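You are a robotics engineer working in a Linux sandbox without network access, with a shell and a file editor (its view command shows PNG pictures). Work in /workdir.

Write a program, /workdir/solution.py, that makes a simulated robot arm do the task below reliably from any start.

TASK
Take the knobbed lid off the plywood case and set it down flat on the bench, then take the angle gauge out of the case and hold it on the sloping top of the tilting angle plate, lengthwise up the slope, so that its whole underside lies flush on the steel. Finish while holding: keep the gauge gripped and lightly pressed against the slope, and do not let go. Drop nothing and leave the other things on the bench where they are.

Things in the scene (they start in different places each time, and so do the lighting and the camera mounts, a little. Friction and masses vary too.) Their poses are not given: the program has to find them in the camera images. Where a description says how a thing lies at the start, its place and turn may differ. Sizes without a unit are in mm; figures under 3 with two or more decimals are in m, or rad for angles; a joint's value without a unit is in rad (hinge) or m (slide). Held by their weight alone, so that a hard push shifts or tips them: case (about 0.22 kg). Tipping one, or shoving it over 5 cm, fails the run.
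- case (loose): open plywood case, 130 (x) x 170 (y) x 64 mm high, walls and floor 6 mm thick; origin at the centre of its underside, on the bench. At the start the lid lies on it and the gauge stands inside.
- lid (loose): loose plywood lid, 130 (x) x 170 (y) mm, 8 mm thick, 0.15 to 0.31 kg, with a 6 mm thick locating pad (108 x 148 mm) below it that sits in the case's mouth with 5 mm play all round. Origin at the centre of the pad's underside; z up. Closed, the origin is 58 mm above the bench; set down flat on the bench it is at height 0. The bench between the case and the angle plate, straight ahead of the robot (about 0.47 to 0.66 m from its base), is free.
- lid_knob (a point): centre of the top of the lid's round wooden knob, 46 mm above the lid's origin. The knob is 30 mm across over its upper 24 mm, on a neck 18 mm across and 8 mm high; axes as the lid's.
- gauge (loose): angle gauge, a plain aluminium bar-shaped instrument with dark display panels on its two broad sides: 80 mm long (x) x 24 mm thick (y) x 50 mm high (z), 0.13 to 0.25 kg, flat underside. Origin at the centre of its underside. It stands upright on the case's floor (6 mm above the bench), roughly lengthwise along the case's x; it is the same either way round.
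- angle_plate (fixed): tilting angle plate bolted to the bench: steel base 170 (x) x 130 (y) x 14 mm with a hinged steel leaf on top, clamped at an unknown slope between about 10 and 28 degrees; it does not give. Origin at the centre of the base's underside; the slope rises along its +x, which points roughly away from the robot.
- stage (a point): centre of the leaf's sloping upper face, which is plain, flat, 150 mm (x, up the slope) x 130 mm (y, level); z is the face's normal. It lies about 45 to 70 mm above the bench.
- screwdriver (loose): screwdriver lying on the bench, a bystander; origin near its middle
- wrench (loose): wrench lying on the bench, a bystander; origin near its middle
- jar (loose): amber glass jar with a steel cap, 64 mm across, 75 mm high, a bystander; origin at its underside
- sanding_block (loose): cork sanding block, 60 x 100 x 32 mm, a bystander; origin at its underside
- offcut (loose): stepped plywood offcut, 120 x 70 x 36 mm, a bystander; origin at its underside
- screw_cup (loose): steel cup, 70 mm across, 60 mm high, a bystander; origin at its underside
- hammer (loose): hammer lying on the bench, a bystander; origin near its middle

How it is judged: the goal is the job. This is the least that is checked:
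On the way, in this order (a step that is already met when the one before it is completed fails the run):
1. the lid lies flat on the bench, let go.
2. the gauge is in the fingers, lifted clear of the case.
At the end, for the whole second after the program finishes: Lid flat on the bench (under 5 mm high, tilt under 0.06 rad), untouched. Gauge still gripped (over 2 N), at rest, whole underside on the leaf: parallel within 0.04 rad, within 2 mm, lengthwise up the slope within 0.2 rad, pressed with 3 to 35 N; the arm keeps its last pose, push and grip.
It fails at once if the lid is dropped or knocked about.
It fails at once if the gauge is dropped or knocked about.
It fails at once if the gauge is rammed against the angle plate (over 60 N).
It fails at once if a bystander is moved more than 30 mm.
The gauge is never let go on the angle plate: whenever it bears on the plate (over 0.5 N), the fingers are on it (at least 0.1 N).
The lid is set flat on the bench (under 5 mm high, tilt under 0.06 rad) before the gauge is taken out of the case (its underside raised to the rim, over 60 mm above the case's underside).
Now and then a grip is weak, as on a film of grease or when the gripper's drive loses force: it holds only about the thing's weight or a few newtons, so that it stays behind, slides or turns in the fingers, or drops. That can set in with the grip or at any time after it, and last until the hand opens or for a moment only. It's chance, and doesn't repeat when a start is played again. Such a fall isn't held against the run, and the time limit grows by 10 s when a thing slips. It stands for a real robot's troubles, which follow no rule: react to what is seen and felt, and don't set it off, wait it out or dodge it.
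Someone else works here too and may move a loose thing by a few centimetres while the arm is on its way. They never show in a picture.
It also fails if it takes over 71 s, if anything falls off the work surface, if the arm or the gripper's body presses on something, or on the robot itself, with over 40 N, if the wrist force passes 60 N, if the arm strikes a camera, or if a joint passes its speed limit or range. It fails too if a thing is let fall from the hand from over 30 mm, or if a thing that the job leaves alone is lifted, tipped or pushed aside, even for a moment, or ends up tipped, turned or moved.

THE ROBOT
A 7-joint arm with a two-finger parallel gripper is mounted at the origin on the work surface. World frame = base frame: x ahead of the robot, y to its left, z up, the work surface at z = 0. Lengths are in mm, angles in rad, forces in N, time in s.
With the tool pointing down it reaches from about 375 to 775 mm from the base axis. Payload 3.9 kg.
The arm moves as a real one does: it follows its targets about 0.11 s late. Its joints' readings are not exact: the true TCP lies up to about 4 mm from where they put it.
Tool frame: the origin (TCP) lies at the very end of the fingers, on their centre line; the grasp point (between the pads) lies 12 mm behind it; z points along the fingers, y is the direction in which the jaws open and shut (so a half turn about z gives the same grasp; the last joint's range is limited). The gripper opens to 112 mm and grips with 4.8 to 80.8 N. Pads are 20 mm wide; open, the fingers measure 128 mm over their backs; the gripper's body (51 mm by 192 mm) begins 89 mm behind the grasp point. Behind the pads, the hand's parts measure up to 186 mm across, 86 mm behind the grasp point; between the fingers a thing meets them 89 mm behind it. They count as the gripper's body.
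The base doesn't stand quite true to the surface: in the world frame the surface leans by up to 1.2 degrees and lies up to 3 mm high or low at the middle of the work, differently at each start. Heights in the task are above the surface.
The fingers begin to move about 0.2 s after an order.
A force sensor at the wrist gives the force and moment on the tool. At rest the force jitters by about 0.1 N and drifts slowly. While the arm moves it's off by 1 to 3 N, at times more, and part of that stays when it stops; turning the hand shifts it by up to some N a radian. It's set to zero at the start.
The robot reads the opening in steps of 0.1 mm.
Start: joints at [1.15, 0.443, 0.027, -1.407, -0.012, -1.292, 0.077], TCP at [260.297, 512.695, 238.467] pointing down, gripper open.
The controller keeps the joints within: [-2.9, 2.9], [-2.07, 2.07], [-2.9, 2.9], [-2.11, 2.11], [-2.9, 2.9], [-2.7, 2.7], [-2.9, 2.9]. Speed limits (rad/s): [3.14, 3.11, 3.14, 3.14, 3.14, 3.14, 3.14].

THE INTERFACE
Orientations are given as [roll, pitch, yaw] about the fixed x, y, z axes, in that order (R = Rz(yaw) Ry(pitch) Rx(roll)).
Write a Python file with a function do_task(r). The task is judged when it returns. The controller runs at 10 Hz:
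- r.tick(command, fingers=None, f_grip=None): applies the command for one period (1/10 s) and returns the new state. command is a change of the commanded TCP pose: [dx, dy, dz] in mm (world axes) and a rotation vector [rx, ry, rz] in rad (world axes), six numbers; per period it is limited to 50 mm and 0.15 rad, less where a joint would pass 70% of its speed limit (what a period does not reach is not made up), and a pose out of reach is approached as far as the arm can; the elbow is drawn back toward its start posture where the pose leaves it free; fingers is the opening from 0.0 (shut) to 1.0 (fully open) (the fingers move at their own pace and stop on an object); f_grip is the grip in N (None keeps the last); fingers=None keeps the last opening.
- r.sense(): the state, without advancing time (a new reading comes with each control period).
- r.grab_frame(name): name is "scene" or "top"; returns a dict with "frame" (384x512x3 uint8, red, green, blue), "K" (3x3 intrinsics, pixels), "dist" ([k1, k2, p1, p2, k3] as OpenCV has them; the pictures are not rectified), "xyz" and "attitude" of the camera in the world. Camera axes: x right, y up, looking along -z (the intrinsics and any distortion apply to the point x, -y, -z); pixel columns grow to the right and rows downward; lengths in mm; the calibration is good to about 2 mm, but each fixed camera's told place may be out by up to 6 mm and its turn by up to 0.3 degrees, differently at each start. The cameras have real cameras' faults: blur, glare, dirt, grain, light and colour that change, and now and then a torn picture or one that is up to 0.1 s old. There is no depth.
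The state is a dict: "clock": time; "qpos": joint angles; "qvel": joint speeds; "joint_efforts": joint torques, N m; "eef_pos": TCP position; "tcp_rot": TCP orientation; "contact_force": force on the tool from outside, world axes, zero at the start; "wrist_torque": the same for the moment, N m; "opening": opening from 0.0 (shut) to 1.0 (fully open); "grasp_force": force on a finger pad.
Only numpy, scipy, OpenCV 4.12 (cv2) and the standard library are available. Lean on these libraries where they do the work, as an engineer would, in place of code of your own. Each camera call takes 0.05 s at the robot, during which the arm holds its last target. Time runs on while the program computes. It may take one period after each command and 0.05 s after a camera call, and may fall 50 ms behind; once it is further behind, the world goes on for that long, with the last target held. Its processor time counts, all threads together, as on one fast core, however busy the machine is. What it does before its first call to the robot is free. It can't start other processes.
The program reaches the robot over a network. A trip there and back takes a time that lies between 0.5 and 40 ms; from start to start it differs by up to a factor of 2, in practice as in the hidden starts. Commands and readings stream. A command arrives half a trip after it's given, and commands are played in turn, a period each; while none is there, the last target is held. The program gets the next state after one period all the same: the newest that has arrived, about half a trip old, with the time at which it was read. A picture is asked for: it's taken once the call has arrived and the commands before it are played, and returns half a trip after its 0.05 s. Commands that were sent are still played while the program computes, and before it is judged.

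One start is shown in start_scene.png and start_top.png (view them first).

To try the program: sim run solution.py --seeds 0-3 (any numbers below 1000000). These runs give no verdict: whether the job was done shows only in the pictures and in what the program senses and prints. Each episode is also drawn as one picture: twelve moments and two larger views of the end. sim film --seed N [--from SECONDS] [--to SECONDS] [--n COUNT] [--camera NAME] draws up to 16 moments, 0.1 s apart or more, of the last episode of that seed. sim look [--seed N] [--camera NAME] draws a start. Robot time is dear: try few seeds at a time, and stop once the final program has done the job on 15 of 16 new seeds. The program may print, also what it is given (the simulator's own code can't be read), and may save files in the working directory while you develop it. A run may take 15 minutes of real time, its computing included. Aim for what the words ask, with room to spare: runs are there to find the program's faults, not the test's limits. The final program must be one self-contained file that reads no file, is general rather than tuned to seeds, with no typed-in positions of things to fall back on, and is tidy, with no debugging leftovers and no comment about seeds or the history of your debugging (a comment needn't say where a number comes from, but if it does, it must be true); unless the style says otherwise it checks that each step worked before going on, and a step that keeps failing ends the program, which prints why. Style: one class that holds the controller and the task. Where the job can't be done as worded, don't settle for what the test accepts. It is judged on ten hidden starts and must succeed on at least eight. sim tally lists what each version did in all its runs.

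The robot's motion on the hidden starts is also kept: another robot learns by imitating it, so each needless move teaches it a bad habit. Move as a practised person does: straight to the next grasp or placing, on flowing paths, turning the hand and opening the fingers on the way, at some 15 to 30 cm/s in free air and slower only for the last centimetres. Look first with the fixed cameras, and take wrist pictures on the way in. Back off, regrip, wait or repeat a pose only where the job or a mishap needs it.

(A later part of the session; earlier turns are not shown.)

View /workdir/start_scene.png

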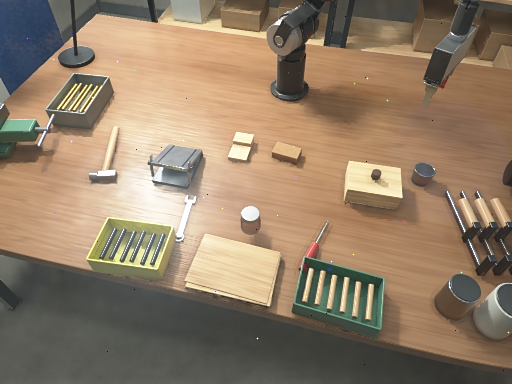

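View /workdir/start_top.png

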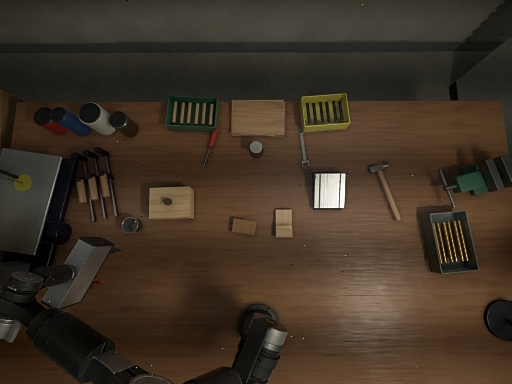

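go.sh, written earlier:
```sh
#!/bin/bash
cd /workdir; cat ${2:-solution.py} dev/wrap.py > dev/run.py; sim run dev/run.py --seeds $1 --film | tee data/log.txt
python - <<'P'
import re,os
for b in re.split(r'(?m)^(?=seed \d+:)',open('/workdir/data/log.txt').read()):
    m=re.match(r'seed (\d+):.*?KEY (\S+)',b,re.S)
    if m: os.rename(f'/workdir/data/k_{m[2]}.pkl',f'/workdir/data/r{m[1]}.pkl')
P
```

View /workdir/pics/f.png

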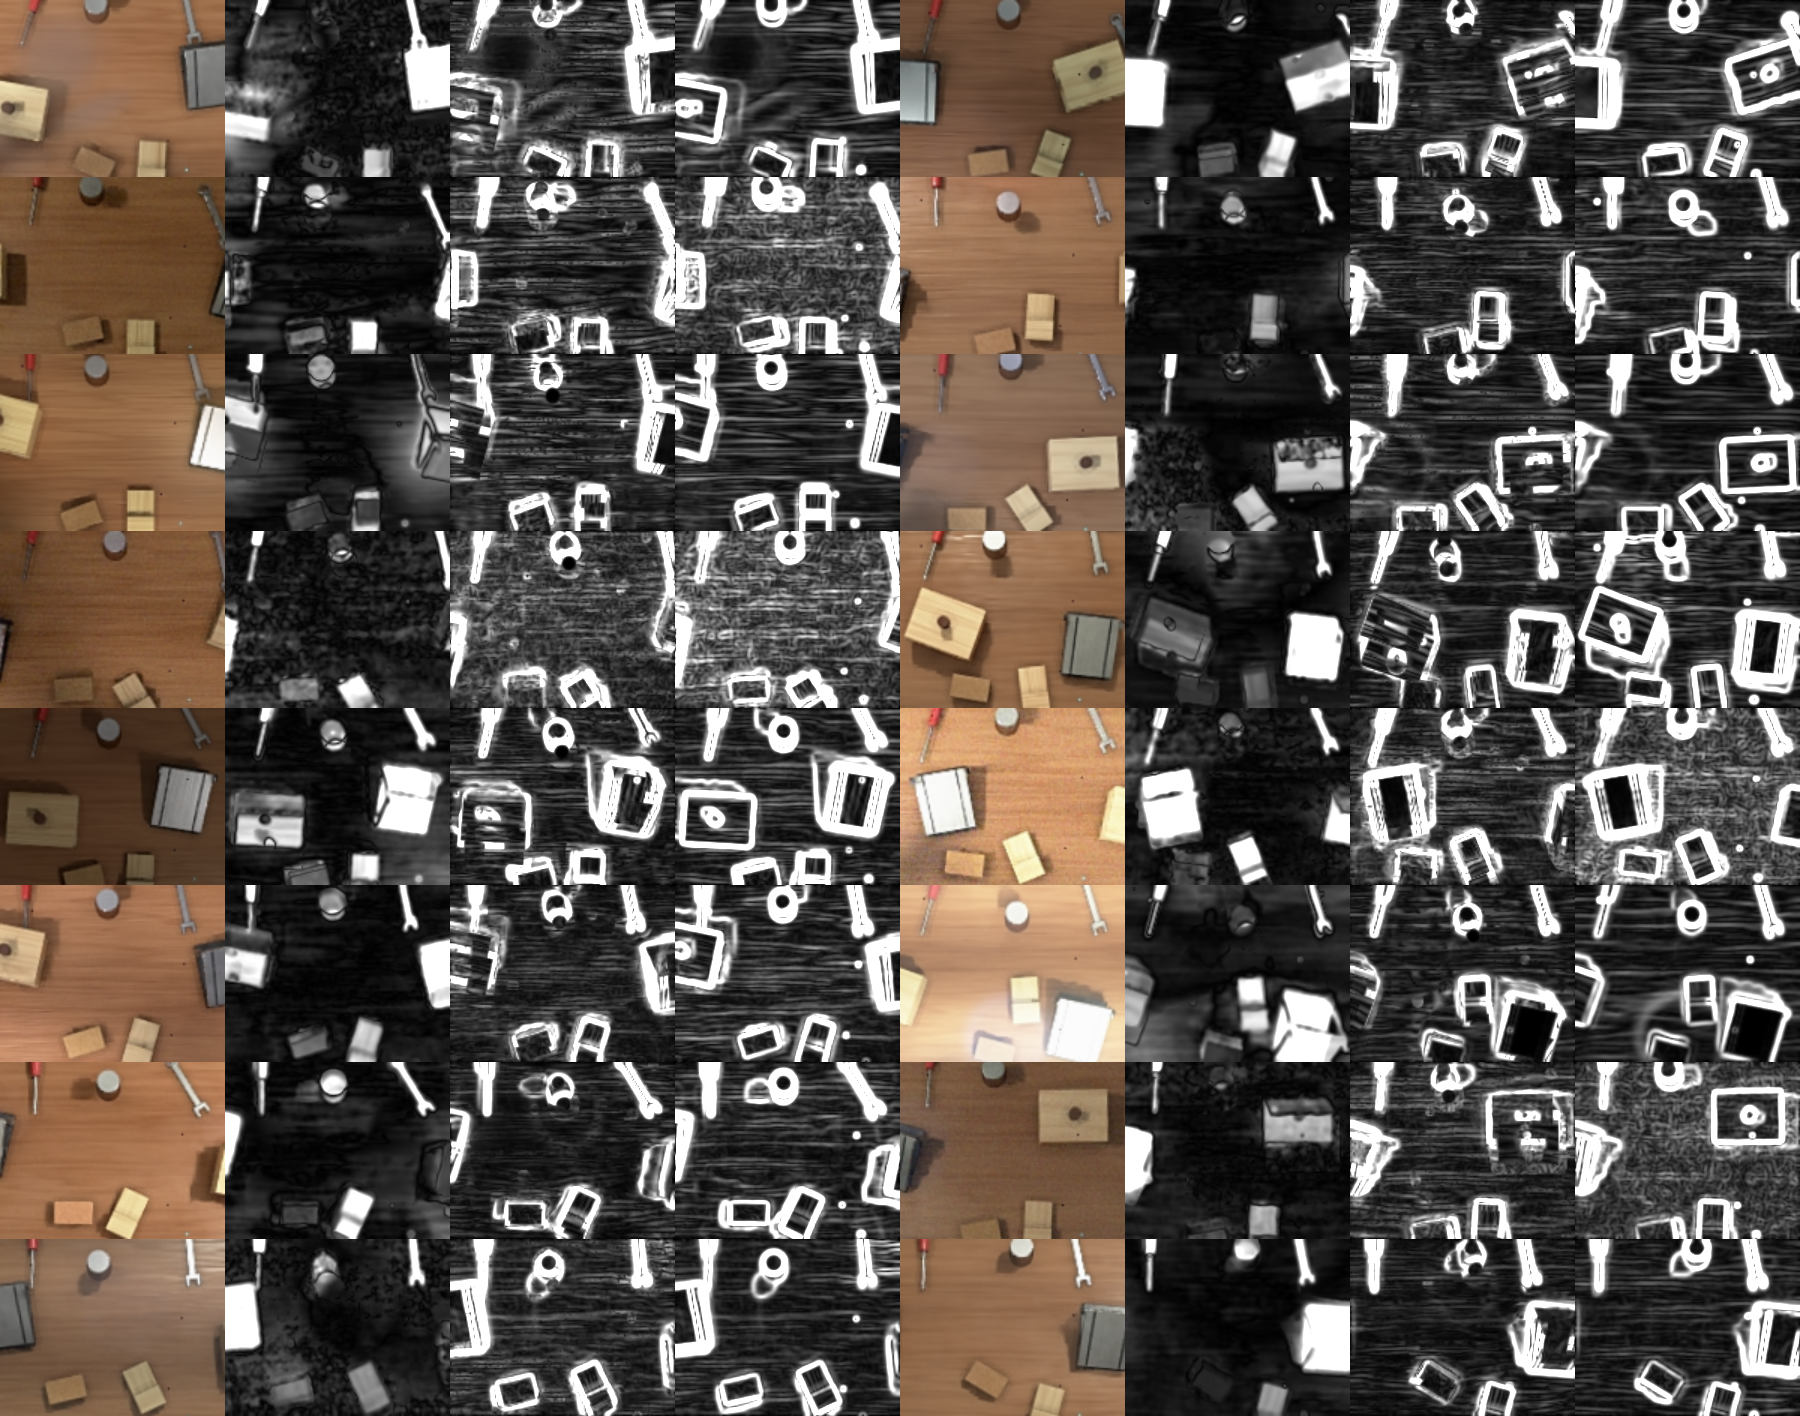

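```bash
cd /workdir; cat > solution.py <<'E'
"""Take the lid off the case, then hold the angle gauge flush on the angle plate.

A pose is [x, y, z, roll, pitch, yaw] in mm and rad.  For the hand, zero angles mean
fingers straight down with the jaws opening along y.
"""
from types import SimpleNamespace

import cv2
import numpy as np
from scipy.spatial.transform import Rotation

DT = 0.1
STROKE = 112.0
CRUISE, TURN_RATE = 280.0, 0.9
NEAREST = 420.0
WORK_LO, WORK_HI = (280, -600), (850, 600)

CASE_HALF, RIM = (65, 85), 64.0
LID_SEAT, LID_TOP, KNOB_GRIP = 58.0, 14.0, 24.0
LEAF_HALF, LEAF_LINES, LEAF_THICK, HINGE = (75, 65), 43.0, 11.0, 37.0
GAUGE = np.array([80.0, 24.0, 50.0])
FLOOR = 6.0

OPPONENT = np.array([[1 / 3, 1 / 3, 1 / 3], [2, -2, 0], [0.7, 0.7, -1.4]], np.float32)


class Failure(Exception):
    pass


class GaugeJob:
    def __init__(self, robot):
        cv2.setNumThreads(1)
        self.r = robot
        self.state = robot.sense()
        self.pose = self.measured()
        self.queue = np.zeros((0, 6))
        self.shift = {"top": np.zeros(2), "scene": np.zeros(2)}

    @staticmethod
    def rot(pose):
        return Rotation.from_euler("xyz", pose[3:6]).as_matrix()

    @staticmethod
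    def rectangle(a, b, z=0.0):
        corners = np.array([[a, b, z], [-a, b, z], [-a, -b, z], [a, -b, z]], float)
        return np.stack([corners, np.roll(corners, -1, 0)], 1)

    @staticmethod
    def split(edges, count):
        t = np.linspace(0.04, 0.96, count + 1)[:, None]
        points = edges[:, :1] * (1 - t) + edges[:, 1:] * t
        return np.stack([points[:, :-1], points[:, 1:]], 2).reshape(-1, 2, 3)

    @staticmethod
    def grid(lo, hi, step):
        axes = np.arange(lo[0], hi[0], step), np.arange(lo[1], hi[1], step)
        return np.stack(np.meshgrid(*axes, indexing="ij"), -1)

    def lid_model(self, eye):
        a = np.linspace(0, 2 * np.pi, 11) + np.arctan2(eye[1], eye[0]) + np.pi / 2
        ring = np.c_[15.4 * np.cos(a), 15.4 * np.sin(a), 0 * a]
        knob = np.stack([ring[:-1], ring[1:]], 1)
        knob[:5, :, 2], knob[5:, :, 2] = 45, 23
        return np.concatenate([self.split(self.rectangle(*CASE_HALF, LID_TOP), 3), knob]), 0

    def leaf_model(self, eye):
        parts = [self.rectangle(70, LEAF_LINES)[[0, 2]], self.rectangle(*LEAF_HALF)]
        if eye[0] > eye[2]:
            parts.append(self.rectangle(*LEAF_HALF, -LEAF_THICK)[[3]])
        return self.split(np.concatenate(parts), 4), 8

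    def look(self, names=("top", "scene"), count=1):
        views = []
        for name in names:
            shots = [self.r.grab_frame(name) for _ in range(count)]
            rgb = np.mean([s["frame"] for s in shots], 0, dtype=np.float32)
            shot = shots[0]
            axes = Rotation.from_euler("xyz", shot["attitude"]).as_matrix() * [1, -1, -1]
            views.append(SimpleNamespace(name=name, K=shot["K"], dist=shot["dist"], xyz=shot["xyz"], axes=axes,
                                         image=cv2.transform(cv2.log(rgb + 15), OPPONENT)))
        return views

    def project(self, view, points):
        local = (points - view.xyz) @ view.axes
        xy = local[..., :2] / local[..., 2:]
        r2 = (xy ** 2).sum(-1, keepdims=True)
        xy = xy * (1 + r2 * (view.dist[0] + r2 * view.dist[1]))
        return xy * view.K.diagonal()[:2] + view.K[:2, 2] + self.shift[view.name]

    @staticmethod
    def sample(view, pixels):
        return cv2.remap(view.image, pixels.astype(np.float32), None, cv2.INTER_LINEAR,
                         borderMode=cv2.BORDER_REPLICATE)

    def gradients(self, view, cells, z, blur):
        plan = self.sample(view, self.project(view, np.dstack([cells, np.full(cells.shape[:2], z)])))
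        plan = cv2.GaussianBlur(plan, (0, 0), blur)
        return cv2.Sobel(plan, -1, 0, 1, scale=1 / 8), cv2.Sobel(plan, -1, 1, 0, scale=1 / 8)

    def search(self, views, outline, z, lo, hi, yaws, count, step=4.0):
        half = int(np.linalg.norm(outline[..., :2], axis=-1).max() / step) + 2
        cells = self.grid(np.subtract(lo, half * step), np.add(hi, half * step), step)
        field = 0
        for view in views:
            gx, gy = self.gradients(view, cells, z, 0.7)
            xx, yy, xy = (gx * gx).sum(2), (gy * gy).sum(2), (gx * gy).sum(2)
            field = field + np.dstack([xx - yy, 2 * xy]) / (xx + yy + (step / 80) ** 2)[..., None]
        scores = []
        for yaw in yaws:
            template = np.zeros((2 * half + 1, 2 * half + 1, 2), np.float32)
            for p, q in (outline @ Rotation.from_euler("z", yaw).as_matrix().T)[..., 1::-1] / step + half:
                twice = 2 * np.arctan2(*(q - p))
                cv2.line(template, (p * 16).astype(int), (q * 16).astype(int),
                         (-np.cos(twice), -np.sin(twice)), shift=4)
            scores.append(cv2.matchTemplate(field, template / (template ** 2).sum(), cv2.TM_CCORR))
        scores = np.array(scores)
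        best, found = scores.max(0), []
        for _ in range(count):
            i, j = np.unravel_index(best.argmax(), best.shape)
            found.append((*cells[i + half, j + half], yaws[scores[:, i, j].argmax()]))
            cv2.circle(best, (int(j), int(i)), 5, -1, -1)
        return found

    def edge_profiles(self, view, model, pose, shift, reach):
        R = self.rot(pose)
        edges, lines = model(R.T @ (view.xyz - pose[:3]))
        ends = self.project(view, edges @ R.T + pose[:3]) + shift
        along = ends[:, 1] - ends[:, 0]
        normal = along[:, ::-1] * [1, -1] / np.linalg.norm(along, axis=1, keepdims=True)
        offsets = np.arange(-reach - 1.5, reach + 1.51, 0.25)
        pixels = (ends[:, None, None, 0] + along[:, None, None] * np.linspace(0.1, 0.9, 7)[:, None, None]
                  + normal[:, None, None] * offsets[:, None])
        colour = self.sample(view, pixels.reshape(len(edges), -1, 2)).reshape(*pixels.shape[:3], 3).mean(1)
        strength = np.linalg.norm(colour[:, 8:-4] - colour[:, 4:-8], axis=2)
        left, middle, right = colour[:lines, :-12, 0], colour[:lines, 6:-6, 0], colour[:lines, 12:, 0]
        strength[:lines] = (np.minimum(left, right) / 2 + (left + right) / 4 - middle).clip(0)
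        return edges.mean(1), normal, (normal * ends.mean(1)).sum(1), offsets[6:-6], strength

    def fit(self, views, model, guess, spread, slack=0.3):
        prior = np.r_[guess, np.zeros(2 * len(views))]
        sigma = np.r_[spread, np.full(2 * len(views), slack)]
        x = prior.copy()
        if slack >= 1:
            shifts = self.grid((-6, -6), (6.1, 6.1), 0.5).reshape(-1, 2)
            for view, shift in zip(views, x[6:].reshape(-1, 2)):
                _, normal, _, offsets, strength = self.edge_profiles(view, model, x, shift, 7)
                index = np.rint((shifts @ normal.T + 7) * 4).astype(int).clip(0, len(offsets) - 1)
                votes = (strength / (strength + 0.15))[np.arange(len(normal)), index].mean(1)
                shift += shifts[(votes - 0.002 * (shifts ** 2).sum(1)).argmax()]
        for reach in (2, 1.5, 1.25):
            matches = []
            for view, shift in zip(views, x[6:].reshape(-1, 2)):
                points, normal, level, offsets, strength = self.edge_profiles(view, model, x, shift, reach)
                index = (strength * np.exp(-0.5 * (offsets / reach) ** 2)).argmax(1)
                peak = strength[np.arange(len(index)), index]
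                crest = (strength - 0.7 * peak[:, None]).clip(0) * (abs(offsets - offsets[index, None]) < 1.1) + 1e-9
                matches.append((points, normal, level + crest @ offsets / crest.sum(1), peak / (peak + 0.08)))
            weight = np.concatenate([m[3] for m in matches])

            def misfit(x):
                R = self.rot(x)
                return np.concatenate([((self.project(view, points @ R.T + x[:3]) + shift) * normal).sum(1) - level
                                       for view, shift, (points, normal, level, _)
                                       in zip(views, x[6:].reshape(-1, 2), matches)]) / 0.35

            error = misfit(x)
            jacobian = np.array([misfit(x + d) - error for d in np.eye(len(x)) * 1e-4]).T / 1e-4
            change = np.zeros(len(x))
            for _ in range(5):
                w = weight ** 2 / (1 + (weight * (error + jacobian @ change) / reach) ** 2)
                change = -np.linalg.solve(jacobian.T @ (jacobian * w[:, None]) + np.diag(sigma ** -2.0),
                                          jacobian.T @ (w * error) + (x - prior) / sigma ** 2)
            x = x + change
        score = np.mean(weight * np.exp(-0.5 * (misfit(x) / 1.5) ** 2))
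        return SimpleNamespace(pose=x[:6], shifts=x[6:].reshape(-1, 2), score=score)

    @staticmethod
    def best(fits):
        return max(fits, key=lambda f: f.score)

    def survey(self):
        views = self.look(count=2)
        yaws = np.arange(-0.72, 0.73, 0.09)
        lid = self.best(self.fit(views, self.lid_model, [x, y, LID_SEAT, 0, 0, yaw], [20, 20, 4, .012, .012, .2], 1)
                        for x, y, yaw in self.search(views, self.rectangle(*CASE_HALF), LID_SEAT + LID_TOP,
                                                     WORK_LO, WORK_HI, yaws, 3))
        outline = np.concatenate([self.rectangle(70, LEAF_HALF[1]), self.rectangle(70, LEAF_LINES)[[0, 2]]])
        leaf = self.best(self.fit(views, self.leaf_model, [x, y, HINGE + LEAF_HALF[0] * np.sin(slope), 0, -slope, yaw],
                                  [20, 20, 5, .012, .2, .2], 1)
                         for x, y, yaw in self.search(views[:1], outline, 60, WORK_LO, WORK_HI, yaws, 2)
                         for slope in np.radians([10, 13, 16, 19, 22, 25, 28]))
        print(lid, leaf)
        for view, shift in zip(views, lid.shifts):
            self.shift[view.name] = shift
        self.lid, self.leaf = lid.pose, leaf.pose
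        self.case = lid.pose * [1, 1, 1, 0, 0, 1] - [0, 0, LID_SEAT, 0, 0, 0]
        return views

    def free_place(self, views):
        step, half = 4.0, 38
        cells = self.grid((470 - 130, -320), (660 + 130, 320), step)
        edges = np.min([np.sqrt(sum((g ** 2).sum(2) for g in self.gradients(v, cells, 12, 1))) for v in views], 0)
        taken = ((edges - 0.03) / 0.03).clip(0, 1).astype(np.float32)
        for pose, size in ((self.case, CASE_HALF), (self.leaf, (92, 75))):
            taken[self.outside(cells - pose[:2], pose[5], size) == 0] = 3
        around = self.grid((-half * step,) * 2, (half * step + 1,) * 2, step)
        travel = 0.03 * np.linalg.norm(cells - self.case[:2], axis=2)
        astray = 0.15 * np.linalg.norm(cells - (565, 0), axis=2)
        options = []
        for turn in np.arange(-1.6, 1.61, 0.2):
            yaw = self.lid[5] + turn
            if abs(yaw) < 1.7:
                kernel = np.exp(-self.outside(around, yaw, np.add(CASE_HALF, 4)) / 8).astype(np.float32)
                cost = cv2.filter2D(taken, -1, kernel) + travel + astray + 20 * abs(turn)
                i, j = np.unravel_index(cost.argmin(), cost.shape)
                options.append((cost[i, j], *cells[i, j], yaw))
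        print('place', min(options))
        return np.array(min(options)[1:])

    @staticmethod
    def outside(points, yaw, half):
        local = points @ Rotation.from_euler("z", yaw).as_matrix()[:2, :2]
        return np.linalg.norm((abs(local) - half).clip(0), axis=-1)

    def measured(self):
        turn = Rotation.from_euler("xyz", self.state["tcp_rot"]) * Rotation.from_euler("x", np.pi)
        return np.r_[self.state["eef_pos"], turn.as_euler("xyz")]

    @property
    def goal(self):
        return self.pose + self.queue.sum(0)

    def step(self, extra=0.0, opening=None, grip=None):
        target = self.pose + self.queue[:1].sum(0) + extra
        self.queue = self.queue[1:]
        turn = Rotation.from_matrix(self.rot(target) @ self.rot(self.pose).T).as_rotvec()
        self.state = self.r.tick(np.r_[target[:3] - self.pose[:3], turn],
                                 None if opening is None else opening / STROKE, grip)
        self.pose = target

    @staticmethod
    def stroke(change, speed=CRUISE):
        """Per-period increments of one smooth move."""
        periods = max(np.linalg.norm(change[:3]) / speed, np.linalg.norm(change[3:]) / TURN_RATE) / DT
        ramp = int(np.clip(np.sqrt(periods * speed) / 5, 3, 6))
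        shape = np.convolve(np.ones(max(int(np.ceil(periods)), 2)), np.hanning(ramp + 2)[1:-1])
        return np.outer(shape / shape.sum(), change)

    def blend(self, increments, delay=0):
        end = delay + len(increments)
        self.queue = np.pad(self.queue, ((0, max(end - len(self.queue), 0)), (0, 0)))
        self.queue[delay:end] += increments

    def arc(self, target, leave, enter, descent=160.0):
        start = self.goal
        up = np.eye(6)[2]
        top = max(leave, enter) + 12
        rise = self.stroke(up * max(top - start[2], 0), 200)
        drop = self.stroke(up * (target[2] - min(top, enter + 40)), descent)
        change = target - start - rise.sum(0) - drop.sum(0)
        cross = self.stroke(change)
        share = np.linalg.norm(cross, axis=1).cumsum()
        share /= share[-1]
        line = start[:2] + cross[:, :2].cumsum(0)
        radius = np.linalg.norm(line, axis=1)
        bow = max(min(NEAREST, radius[0], radius[-1]) - radius.min(), 0) * np.sin(np.pi * share) / radius
        cross[:, :2] += np.diff(line * bow[:, None], axis=0, prepend=0)
        gone = share * np.linalg.norm(change[:2])
        t_cross = max(np.sum(start[2] + rise[:, 2].cumsum() < leave) - np.sum(gone < 3), 0)
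        t_drop = t_cross + np.sum(gone < gone[-1] - 3) - np.sum(target[2] - drop[::-1, 2].cumsum() > enter) + 1
        t_drop = max(t_drop, len(rise) - 2)
        base = len(self.queue)
        self.blend(rise, base)
        self.blend(cross, base + t_cross)
        self.blend(drop, base + t_drop)

    def run(self, until=lambda: False, **hand):
        while len(self.queue) and not until():
            self.step(**hand)

    def do(self):
        views = self.survey()
        place = self.free_place(views)
        grasp = self.lid * [1, 1, 1, 0, 0, 1] + [0, 0, KNOB_GRIP, 0, 0, 0]
        self.arc(grasp, 135, 135)
        self.run(lambda: np.linalg.norm(self.pose[:3] - grasp[:3]) < 60, opening=80)
        self.look()
        self.run()
        self.look()
        self.step(opening=0, grip=40)
        for _ in range(12):
            self.step()
        self.look()
        target = np.r_[place[:2], KNOB_GRIP + 12, 0, 0, place[2]]
        self.arc(target, grasp[2] + 18, grasp[2] + 18)
        self.run()
        f0 = self.state["contact_force"][2]
        for _ in range(30):
            self.step([0, 0, -1.2, 0, 0, 0])
            if self.state["contact_force"][2] - f0 > 5:
                break
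        for _ in range(4):
            self.step()
        self.step(opening=70)
        self.look(count=2)
        for _ in range(6):
            self.step()
        target = self.case + [0, 0, 100, 0, 0, 0]
        self.arc(target, 100, 100)
        self.run()
        self.look()


def do_task(r):
    GaugeJob(r).do()
E
cat > dev/show.py <<'E'
import pickle,sys,numpy as np
np.set_printoptions(precision=2,suppress=True,linewidth=220)
S,F=pickle.load(open(f'/workdir/data/r{sys.argv[1]}.pkl','rb'))
a,b=(float(x) for x in sys.argv[2:4]) if len(sys.argv)>2 else (0,99)
c=np.array([260.07,512.41,237.83])
for i,s in enumerate(S):
    c=c+s['cmd'][:3]
    if a<=s['clock']<=b: print(i,'%.2f'%s['clock'],s['eef_pos'].round(1),'lag',(c-s['eef_pos']).round(1),'F',s['contact_force'],'M',(s['wrist_torque']*100).round(1),'op %.1f/%.0f g %.1f'%(s['opening']*112,s['fingers']*112,s['grasp_force']),''.join(n[0] for n,k,_ in F if k==i+1))
E
dev/go.sh 0-3; python dev/show.py 0; ls pics
```

```text
seed 0: ran (12.15 s, 0.32 s of it while the program computed)
  peaks (forces smoothed over 0.04 s; joint_speed as a share of its limit): {'wrist_N': 51.49, 'joint_speed': 0.16}
  printed:
    namespace(pose=array([ 4.93935680e+02,  2.52073342e+02,  6.57047284e+01,  6.11203837e-03,
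            5.65111898e-03, -1.77036779e-01]), shifts=array([[ 0.23425032, -1.45548572],
           [ 0.36957188, -1.84099839]]), score=np.float64(0.7452257234913364)) namespace(pose=array([ 5.78659191e+02, -2.54003731e+02,  7.75634312e+01,  8.03565054e-03,
           -4.72997288e-01,  1.33431482e-01]), shifts=array([[ 0.22245504, -0.51560081],
           [ 0.27834025, -0.29705024]]), score=np.float64(0.7367250989410715))
    place (np.float64(10.082201798007679), np.float64(564.0), np.float64(0.0), np.float64(-0.1770367791439003))
    KEY 1215.765
seed 1: ran (13.84 s, 0.32 s of it while the program computed)
  peaks (forces smoothed over 0.04 s; joint_speed as a share of its limit): {'wrist_N': 23.04, 'joint_speed': 0.19}
  printed:
    namespace(pose=array([ 5.94602031e+02, -2.12986304e+02,  5.67761233e+01, -2.05713679e-03,
            1.08571159e-02,  3.15306551e-01]), shifts=array([[-1.26483536,  1.55173912],
           [-1.30466162,  0.59277587]]), score=np.float64(0.7576226883382986)) namespace(pose=array([ 5.51865196e+02,  2.53845912e+02,  4.65775792e+01,  6.86231265e-04,
           -1.60597029e-01, -5.55611269e-02]), shifts=array([[-1.51272445,  0.7808658 ],
           [-1.22178464,  1.06874207]]), score=np.float64(0.8252176228526547))
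    place (np.float64(8.65291867837485), np.float64(564.0), np.float64(4.0), np.float64(0.31530655110410205))
    KEY 1237.969
seed 2: ran (13.22 s, 0.29 s of it while the program computed)
  peaks (forces smoothed over 0.04 s; joint_speed as a share of its limit): {'wrist_N': 36.66, 'joint_speed': 0.15}
  printed:
    namespace(pose=array([ 5.36399724e+02,  3.63831463e+02,  6.30984976e+01,  1.42266785e-02,
            2.03887857e-03, -7.77332953e-04]), shifts=array([[ 0.5660606 , -0.69774994],
           [ 0.53370027, -0.82563337]]), score=np.float64(0.7753497299686246)) namespace(pose=array([ 4.89145304e+02, -3.33243471e+02,  6.75357671e+01,  1.61098562e-02,
           -3.83054653e-01, -2.69927807e-01]), shifts=array([[1.31891812, 0.48801301],
           [1.04918257, 1.74827342]]), score=np.float64(0.7669736939786177))
    place (np.float64(13.5927008118263), np.float64(564.0), np.float64(0.0), np.float64(-0.000777332953301502))
    KEY 1240.640
seed 3: ran (16.03 s, 0.31 s of it while the program computed)
  peaks (forces smoothed over 0.04 s; joint_speed as a share of its limit): {'wrist_N': 16.9, 'joint_speed': 0.21}
  printed:
    namespace(pose=array([ 5.23345538e+02, -3.71290309e+02,  5.50604675e+01, -1.60109496e-03,
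           -6.46052329e-03, -1.02396932e-02]), shifts=array([[0.57280522, 0.23019619],
           [0.50748883, 0.95305358]]), score=np.float64(0.7551799056145946)) namespace(pose=array([ 4.74100918e+02,  3.50801078e+02,  5.10677038e+01,  4.18359037e-03,
           -2.29650914e-01, -2.04378713e-01]), shifts=array([[0.23682833, 0.54202552],
           [0.20426446, 0.92405264]]), score=np.float64(0.7928078367731618))
    place (np.float64(26.927318726382808), np.float64(552.0), np.float64(76.0), np.float64(-0.010239693205855703))
    KEY 1234.324
seed 0 drawn, picture: /workdir/pics/film_20_0.png
seed 1 drawn, picture: /workdir/pics/film_20_1.png
seed 2 drawn, picture: /workdir/pics/film_20_2.png
seed 3 drawn, picture: /workdir/pics/film_20_3.png
4 run
0 0.62 [260.2 512.7 238.1] lag [ 0.7 -1.2 -0.6] F [-0.09  0.06 -0.15] M [-0.2 -1.7 -0.3] op 112.1/80 g 0.0 
1 0.72 [260.2 512.7 238.1] lag [ 4.2 -5.2 -1.9] F [-0.59  0.11 -0.18] M [3.  2.9 0.1] op 112.1/80 g 0.0 
2 0.82 [263.6 510.6 236.6] lag [  8.6 -11.7  -3.6] F [-1.14  1.01  0.42] M [11.   5.6  0.6] op 104.3/80 g 0.0 
3 0.93 [271.7 500.7 232.4] lag [ 12.6 -15.2  -4. ] F [-0.32  0.22 -0.94] M [6.  1.9 0.2] op 92.4/80 g 0.0 
4 1.02 [284.6 486.2 228. ] lag [ 14.5 -17.2  -5.3] F [2.15 0.91 0.08] M [ 2.5 -1.6 -1.4] op 82.2/80 g 0.0 
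5 1.12 [299.8 469.5 222.9] lag [ 14.8 -17.8  -6.3] F [1.37 0.37 0.03] M [ 0.1 -4.2 -0.6] op 80.3/80 g 0.0 
6 1.23 [315.5 452.1 217.1] lag [ 14.8 -17.8  -6.6] F [ 2.54 -0.49 -0.11] M [-2.3 -7.3 -1.9] op 80.1/80 g 0.0 
7 1.32 [331.1 434.6 211.2] lag [ 14.7 -17.6  -6.7] F [ 1.79 -0.78 -0.46] M [-3.6 -8.9 -2.8] op 80.1/80 g 0.0 
8 1.43 [346.8 417.3 206.3] lag [ 14.6 -17.7  -7.9] F [ 3.46 -1.79 -1.57] M [ -4.8 -11.4  -2.6] op 80.1/80 g 0.0 
9 1.52 [362.5 400.2 202.6] lag [ 14.5 -18.  -10.1] F [ 3.13 -1.2   0.48] M [ -7.6 -11.1  -2. ] op 80.1/80 g 0.0 
10 1.62 [378.4 383.1 198. ] lag [ 14.2 -18.2 -11.7] F [ 4.55 -1.41  1.29] M [ -8.5 -13.7  -4.6] op 80.1/80 g 0.0 
11 1.73 [393.9 365.8 192.1] lag [ 14.3 -18.2 -11.8] F [ 5.36 -2.02 -0.35] M [-11.4 -15.3  -4.8] op 80.1/80 g 0.0 
12 1.82 [409.5 348.4 186. ] lag [ 14.3 -18.3 -11.8] F [ 5.19 -3.15  0.21] M [-12.8 -16.2  -3.9] op 80.1/80 g 0.0 
13 1.93 [425.1 331.1 180. ] lag [ 14.3 -18.3 -11.8] F [ 6.7  -3.57  0.13] M [-14.9 -17.8  -6.1] op 80.1/80 g 0.0 
14 2.02 [440.2 313.3 173.5] lag [ 14.8 -17.8 -11.3] F [ 6.72 -4.3  -0.35] M [-14.6 -19.3  -6.9] op 80.1/80 g 0.0 
15 2.12 [453.9 294.6 166. ] lag [ 15.8 -15.6  -9.6] F [ 5.05 -5.33 -0.11] M [-21.4 -16.2  -5.9] op 80.1/80 g 0.0 
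16 2.23 [467.8 277.8 159.6] lag [ 13.9 -12.2  -9.9] F [ 5.82 -6.6   0.46] M [-24.  -22.   -7.6] op 80.1/80 g 0.0 
17 2.33 [480.1 264.6 152.6] lag [  9.4  -7.6 -13.1] F [ 6.96 -6.19  1.04] M [-29.5 -25.2  -9.9] op 80.1/80 g 0.0 ts
18 2.53 [491.  254.9 139.2] lag [  2.1  -1.9 -13.3] F [ 4.39 -6.68  0.91] M [-20.1 -12.3  -7.5] op 80.1/80 g 0.0 
19 2.63 [497.2 253.2 130. ] lag [ -3.2  -1.1 -18.8] F [ 7.37 -7.35  1.1 ] M [-25.9 -30.2 -10.5] op 80.1/80 g 0.0 
20 2.73 [496.7 251.9 114.2] lag [ -2.8   0.2 -15.3] F [ 7.13 -6.64 -1.29] M [-26.8 -21.5 -10.3] op 80.1/80 g 0.0 
21 2.83 [495.1 252.2 100.6] lag [-1.2 -0.1 -8.9] F [ 6.58 -6.54 -0.62] M [-24.  -20.2  -8.8] op 80.1/80 g 0.0 
22 2.93 [493.9 253.1  92.7] lag [ 0.1 -1.  -3. ] F [ 6.63 -6.72 -0.68] M [-24.  -21.9  -8.1] op 80.1/80 g 0.0 ts
23 3.13 [494.1 252.8  89.9] lag [-0.1 -0.7 -0.2] F [ 6.63 -6.93 -0.07] M [-24.1 -20.6  -9.7] op 80.1/0 g 0.0 
24 3.23 [493.9 252.3  89. ] lag [ 0.1 -0.3  0.7] F [ 6.71 -7.19 -0.15] M [-24.2 -21.5  -8.6] op 80.1/0 g 0.0 
25 3.33 [493.5 252.2  87.9] lag [ 0.5 -0.1  1.8] F [ 6.59 -7.05 -0.18] M [-22.5 -22.   -9. ] op 72.3/0 g 0.0 
26 3.43 [493.2 251.9  87.2] lag [0.7 0.2 2.5] F [ 6.41 -6.99 -0.2 ] M [-23.2 -20.7  -9.1] op 60.4/0 g 0.0 
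27 3.53 [493.5 251.9  88. ] lag [0.4 0.1 1.7] F [ 6.57 -6.8  -0.32] M [-22.5 -21.4 -10.5] op 47.9/0 g 0.0 
28 3.63 [493.9 252.2  89.1] lag [ 0.1 -0.1  0.6] F [ 6.16 -7.05 -0.51] M [-24.  -20.6  -9. ] op 35.5/0 g 0.0 
29 3.73 [493.9 252.2  89.6] lag [ 0.1 -0.2  0.1] F [ 6.39 -6.84 -2.24] M [-22.  -21.6  -8.3] op 29.2/0 g 40.0 
30 3.83 [493.9 252.3  89.8] lag [ 0.1 -0.2 -0.1] F [ 6.4  -7.03 -2.28] M [-23.9 -21.1  -8.3] op 29.2/0 g 40.0 
31 3.93 [494.  252.4  90. ] lag [-0.  -0.3 -0.3] F [ 6.28 -6.9  -2.5 ] M [-23.8 -21.2  -8.9] op 29.2/0 g 40.0 
32 4.03 [494.1 252.4  90.2] lag [-0.2 -0.3 -0.5] F [ 6.24 -6.84 -2.16] M [-22.8 -20.7 -10.3] op 29.2/0 g 40.0 
33 4.13 [494.1 252.4  90.3] lag [-0.2 -0.3 -0.6] F [ 6.42 -7.1  -2.15] M [-23.3 -20.   -8.2] op 29.2/0 g 40.0 
34 4.23 [494.1 252.4  90.3] lag [-0.2 -0.3 -0.6] F [ 6.43 -6.93 -2.27] M [-23.2 -20.3  -7.9] op 29.2/0 g 40.0 
35 4.33 [494.1 252.4  90.3] lag [-0.2 -0.3 -0.6] F [ 6.35 -6.88 -2.24] M [-21.5 -22.1  -8.8] op 29.2/0 g 40.0 ts
36 4.54 [494.4 252.4  90.8] lag [-0.4 -0.3  2.7] F [ 6.44 -6.75 -2.7 ] M [-23.  -19.9  -8.2] op 29.2/0 g 40.0 
37 4.64 [493.9 251.7  93.8] lag [ 0.4 -1.  10.9] F [ 7.47 -6.4  -3.22] M [-18.3 -27.7  -8.1] op 29.2/0 g 40.0 
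38 4.74 [492.4 249.2 103.2] lag [ 3.5 -4.3 12.7] F [ 6.07 -7.07 -2.39] M [-18.3 -13.9  -8.1] op 29.2/0 g 40.0 
39 4.84 [495.9 244.3 115. ] lag [  3.6 -12.    4.7] F [ 6.29 -6.04 -1.12] M [ -9.1 -19.6  -8.6] op 29.2/0 g 40.0 
40 4.94 [500.9 232.6 121. ] lag [  3.9 -19.7  -1.3] F [ 6.42 -5.82 -0.97] M [-12.7 -12.5  -7.7] op 29.2/0 g 40.0 
41 5.04 [508.  214.2 122.9] lag [  3.4 -25.2  -3.2] F [ 6.5  -6.63 -2.32] M [-13.6 -23.9  -8.8] op 29.2/0 g 40.0 
42 5.14 [513.5 190.5 122.6] lag [  5.  -26.7  -2.9] F [ 4.5  -7.47 -4.34] M [-22.1 -18.5  -9.3] op 29.2/0 g 40.0 
43 5.24 [519.8 165.4 122.5] lag [  5.6 -26.7  -2.8] F [ 6.88 -8.08 -1.75] M [-23.9 -20.4  -9.1] op 29.2/0 g 40.0 
44 5.34 [526.7 139.9 122.5] lag [  5.7 -26.4  -2.8] F [ 6.88 -6.68 -1.84] M [-20.6 -26.7  -9.5] op 29.2/0 g 40.0 
45 5.44 [532.9 114.  122.5] lag [  6.5 -25.7  -2.8] F [ 6.33 -6.82 -1.71] M [-20.9 -23.8  -9.3] op 29.2/0 g 40.0 
46 5.54 [539.1  87.8 123.2] lag [  7.4 -24.7  -3.5] F [ 5.83 -6.76 -1.48] M [-24.7 -15.1  -8.6] op 29.2/0 g 40.0 
47 5.64 [547.7  62.8 125.4] lag [  5.4 -23.6  -5.7] F [ 5.76 -7.18 -1.71] M [-24.7 -24.3  -8.1] op 29.2/0 g 40.0 
48 5.74 [554.3  39.2 125.7] lag [  4.2 -19.4  -7.2] F [ 7.06 -8.15 -0.82] M [-29.1 -20.5  -9.5] op 29.2/0 g 40.0 
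49 5.84 [559.5  19.5 124.2] lag [  2.5 -12.4 -10.4] F [ 7.45 -8.52 -1.99] M [-34.4 -26.7  -9.1] op 29.2/0 g 40.0 
50 5.94 [561.3   6.5 119.2] lag [  2.3  -5.1 -14.6] F [ 6.83 -8.17 -0.93] M [-37.9 -15.2  -8.4] op 29.2/0 g 40.0 
51 6.04 [565.8   1.2 109.7] lag [ -1.8  -1.2 -17.9] F [ 7.82 -7.75 -0.62] M [-30.4 -28.7  -9.4] op 29.2/0 g 40.0 
52 6.14 [567.1   0.4  95.6] lag [ -3.1  -0.4 -17.8] F [ 6.19 -6.93 -1.54] M [-24.5 -23.8  -9.2] op 29.2/0 g 40.0 
53 6.24 [565.5   0.8  79.7] lag [ -1.5  -0.8 -15.8] F [ 5.65 -7.19 -1.94] M [-21.8 -19.5  -9.3] op 29.2/0 g 40.0 
54 6.34 [564.7   1.   64.8] lag [ -0.7  -1.  -13.7] F [ 5.96 -7.17 -1.94] M [-21.3 -21.1 -10.4] op 29.2/0 g 40.0 
55 6.44 [564.3   1.   51.9] lag [ -0.3  -1.  -10. ] F [ 6.05 -6.9  -3.03] M [-22.3 -19.9  -8.4] op 29.2/0 g 40.0 
56 6.54 [563.9   0.6  42.4] lag [ 0.1 -0.6 -5.3] F [ 5.9  -7.57 -2.81] M [-22.  -19.9  -8.8] op 29.2/0 g 40.0 
57 6.64 [563.9   0.4  37.7] lag [ 0.1 -0.4 -1.7] F [ 6.53 -7.03 -2.5 ] M [-22.3 -21.   -8.6] op 29.2/0 g 40.0 
58 6.74 [564.3   0.3  36.5] lag [-0.3 -0.3 -1.7] F [ 6.44 -6.81 -2.09] M [-22.7 -21.7  -8.4] op 29.2/0 g 40.0 
59 6.84 [564.6   0.3  35.8] lag [-0.6 -0.3 -2.2] F [ 6.49 -6.87 -1.9 ] M [-21.5 -21.6  -7.9] op 29.2/0 g 40.0 
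60 6.94 [564.5   0.3  34.6] lag [-0.5 -0.3 -2.2] F [ 6.38 -6.71 -1.86] M [-21.5 -20.4  -8.6] op 29.2/0 g 40.0 
61 7.04 [564.4   0.4  33.3] lag [-0.4 -0.3 -2.1] F [ 6.37 -6.98 -1.95] M [-23.9 -20.9  -7.9] op 29.2/0 g 40.0 
62 7.14 [564.3   0.3  32. ] lag [-0.3 -0.3 -2. ] F [ 6.32 -6.7  -1.66] M [-23.2 -20.3  -7.8] op 29.2/0 g 40.0 
63 7.24 [564.3   0.3  30.7] lag [-0.3 -0.3 -1.9] F [ 6.59 -6.65 -2.31] M [-21.9 -22.5  -7.8] op 29.2/0 g 40.0 
64 7.34 [564.2   0.3  29.4] lag [-0.2 -0.3 -1.8] F [ 6.79 -7.12 -2.11] M [-22.7 -20.5  -8.2] op 29.2/0 g 40.0 
65 7.44 [564.3   0.2  28.5] lag [-0.3 -0.2 -2.1] F [ 4.27 -6.23  9.38] M [14.5 22.3 -6.6] op 29.2/0 g 40.0 
66 7.54 [564.3   0.2  28.5] lag [-0.3 -0.2 -2.1] F [ 0.47 -5.56 18.25] M [ 25.3 104.9  -8.7] op 29.2/0 g 40.1 
67 7.64 [564.5   0.2  28.4] lag [-0.5 -0.1 -2. ] F [-1.07 -5.46 23.93] M [ 33.  138.8  -8.7] op 29.2/0 g 40.1 
68 7.74 [564.5   0.1  28.3] lag [-0.5 -0.1 -2. ] F [-3.39 -4.52 31.06] M [ 53.6 194.   -7.4] op 29.2/0 g 40.1 
69 7.84 [564.6   0.1  28.3] lag [-0.6 -0.1 -1.9] F [-3.89 -3.98 37.74] M [ 67.9 208.4  -7. ] op 29.2/0 g 40.1 
70 7.94 [564.7   0.1  28.3] lag [-0.7 -0.1 -1.9] F [-6.95 -3.12 46.13] M [ 86.5 272.7  -8.6] op 29.2/70 g 40.2 ttss
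71 8.25 [564.2   0.3  26.7] lag [-0.2 -0.3 -0.3] F [ 6.59 -7.13  0.24] M [-23.9 -23.6  -8.9] op 49.9/70 g 0.0 
72 8.35 [564.1   0.2  26.6] lag [-0.1 -0.2 -0.2] F [ 6.37 -7.19  0.29] M [-22.4 -22.   -9.4] op 62.3/70 g 0.0 
73 8.45 [564.    0.2  26.4] lag [ 0.  -0.2  0. ] F [ 6.38 -6.95  0.23] M [-23.1 -23.2  -8.3] op 69.1/70 g 0.0 
74 8.55 [563.9   0.2  26.2] lag [ 0.1 -0.2  0.2] F [ 6.47 -7.01 -0.01] M [-23.1 -23.1  -8.9] op 69.9/70 g 0.0 
75 8.65 [563.8   0.2  26. ] lag [ 0.2 -0.2  0.4] F [ 6.51 -7.23 -0.04] M [-21.9 -22.5  -9.2] op 70.0/70 g 0.0 
76 8.75 [563.6   0.2  25.9] lag [ 0.4 -0.2  0.5] F [ 6.56 -6.97 -0.02] M [-25.4 -21.4  -8.8] op 70.0/70 g 0.0 
77 8.85 [563.6   0.2  25.7] lag [ 0.4 -0.2  2.1] F [ 6.49 -6.93 -0.06] M [-23.8 -21.7  -8.1] op 70.0/70 g 0.0 
78 8.95 [563.9   0.2  26.3] lag [ 0.1 -0.2  7.3] F [ 6.1  -7.28 -0.7 ] M [-24.1 -23.3  -9.3] op 70.0/70 g 0.0 
79 9.05 [561.8   0.1  31.3] lag [ 2.2 -0.1 13.7] F [ 5.82 -7.59 -0.76] M [-23.9 -20.4  -9.3] op 70.0/70 g 0.0 
80 9.15 [561.   -0.   43.2] lag [ 3.   0.  17.5] F [ 6.72 -7.   -0.53] M [-22.8 -19.8  -8.1] op 70.0/70 g 0.0 
81 9.25 [562.7   0.1  60.1] lag [ 1.3 -0.1 17.6] F [ 6.74 -7.08  0.07] M [-22.9 -24.6  -8.6] op 70.0/70 g 0.0 
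82 9.35 [563.2   0.3  77.5] lag [ 0.4  1.1 16. ] F [ 6.99 -7.03 -0.1 ] M [-24.3 -23.7  -9.8] op 70.0/70 g 0.0 
83 9.45 [563.    0.5  93. ] lag [-1.   6.7 11.8] F [ 6.73 -7.09  1.  ] M [-23.7 -23.4  -8.6] op 70.0/70 g 0.0 
84 9.55 [561.8   4.2 104.7] lag [-3.3 15.5  5.9] F [ 7.03 -8.41  0.26] M [-36.2 -24.3  -9. ] op 70.0/70 g 0.0 
85 9.65 [560.4  17.6 111.7] lag [-7.3 21.6  0.3] F [ 7.73 -9.02  0.93] M [-34.2 -24.8  -7.6] op 70.0/70 g 0.0 
86 9.75 [556.6  38.3 114.6] lag [-10.1  24.7  -2.6] F [ 6.92 -8.06  0.39] M [-27.9 -25.4  -9.6] op 70.0/70 g 0.0 
87 9.85 [548.4  62.  114.6] lag [-8.9 26.2 -2.6] F [ 6.28 -7.32  0.55] M [-26.9 -21.5  -7.8] op 70.0/70 g 0.0 
88 9.95 [541.   87.3 114.5] lag [-8.6 26.1 -2.5] F [ 6.01 -6.54 -0.63] M [-23.6 -22.7  -9.2] op 70.0/70 g 0.0 
89 10.05 [534.1 112.8 114.5] lag [-8.6 25.9 -2.5] F [ 6.37 -5.84 -0.41] M [-23.5 -20.3 -10.2] op 70.0/70 g 0.0 
90 10.15 [527.1 138.1 114.6] lag [-8.6 25.7 -2.6] F [ 6.51 -5.81 -0.94] M [-23.7 -22.4  -9.8] op 70.0/70 g 0.0 
91 10.25 [520.  163.4 114.5] lag [-8.6 25.7 -2.5] F [ 4.98 -6.59 -0.1 ] M [-24.7 -21.2  -8.1] op 70.0/70 g 0.0 
92 10.35 [512.1 188.  114.3] lag [-7.3 24.9 -2.9] F [ 6.56 -7.95 -0.74] M [-22.7 -22.   -8.6] op 70.0/70 g 0.0 
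93 10.45 [504.9 211.3 114.9] lag [-5.5 21.  -5.1] F [ 5.88 -5.85 -0.77] M [-19.3 -18.6  -9.1] op 70.0/70 g 0.0 
94 10.55 [500.  231.1 115.4] lag [-4.1 13.9 -7.1] F [ 6.79 -6.43  0.85] M [-16.  -20.9  -9.9] op 70.0/70 g 0.0 
95 10.65 [496.2 244.  113.6] lag [-1.9  6.7 -5.9] F [ 6.67 -6.75  0.68] M [-16.3 -20.4  -9.1] op 70.0/70 g 0.0 
96 10.75 [494.3 250.  111.3] lag [-0.3  2.1 -3.6] F [ 6.14 -6.87  0.44] M [-18.1 -18.8  -8.6] op 70.0/70 g 0.0 ts
a.png
all_scene.png
all_top.png
b.png
f.png
film_20_0.png
film_20_1.png
film_20_2.png
film_20_3.png
look_1.png
o.png
z.png
```

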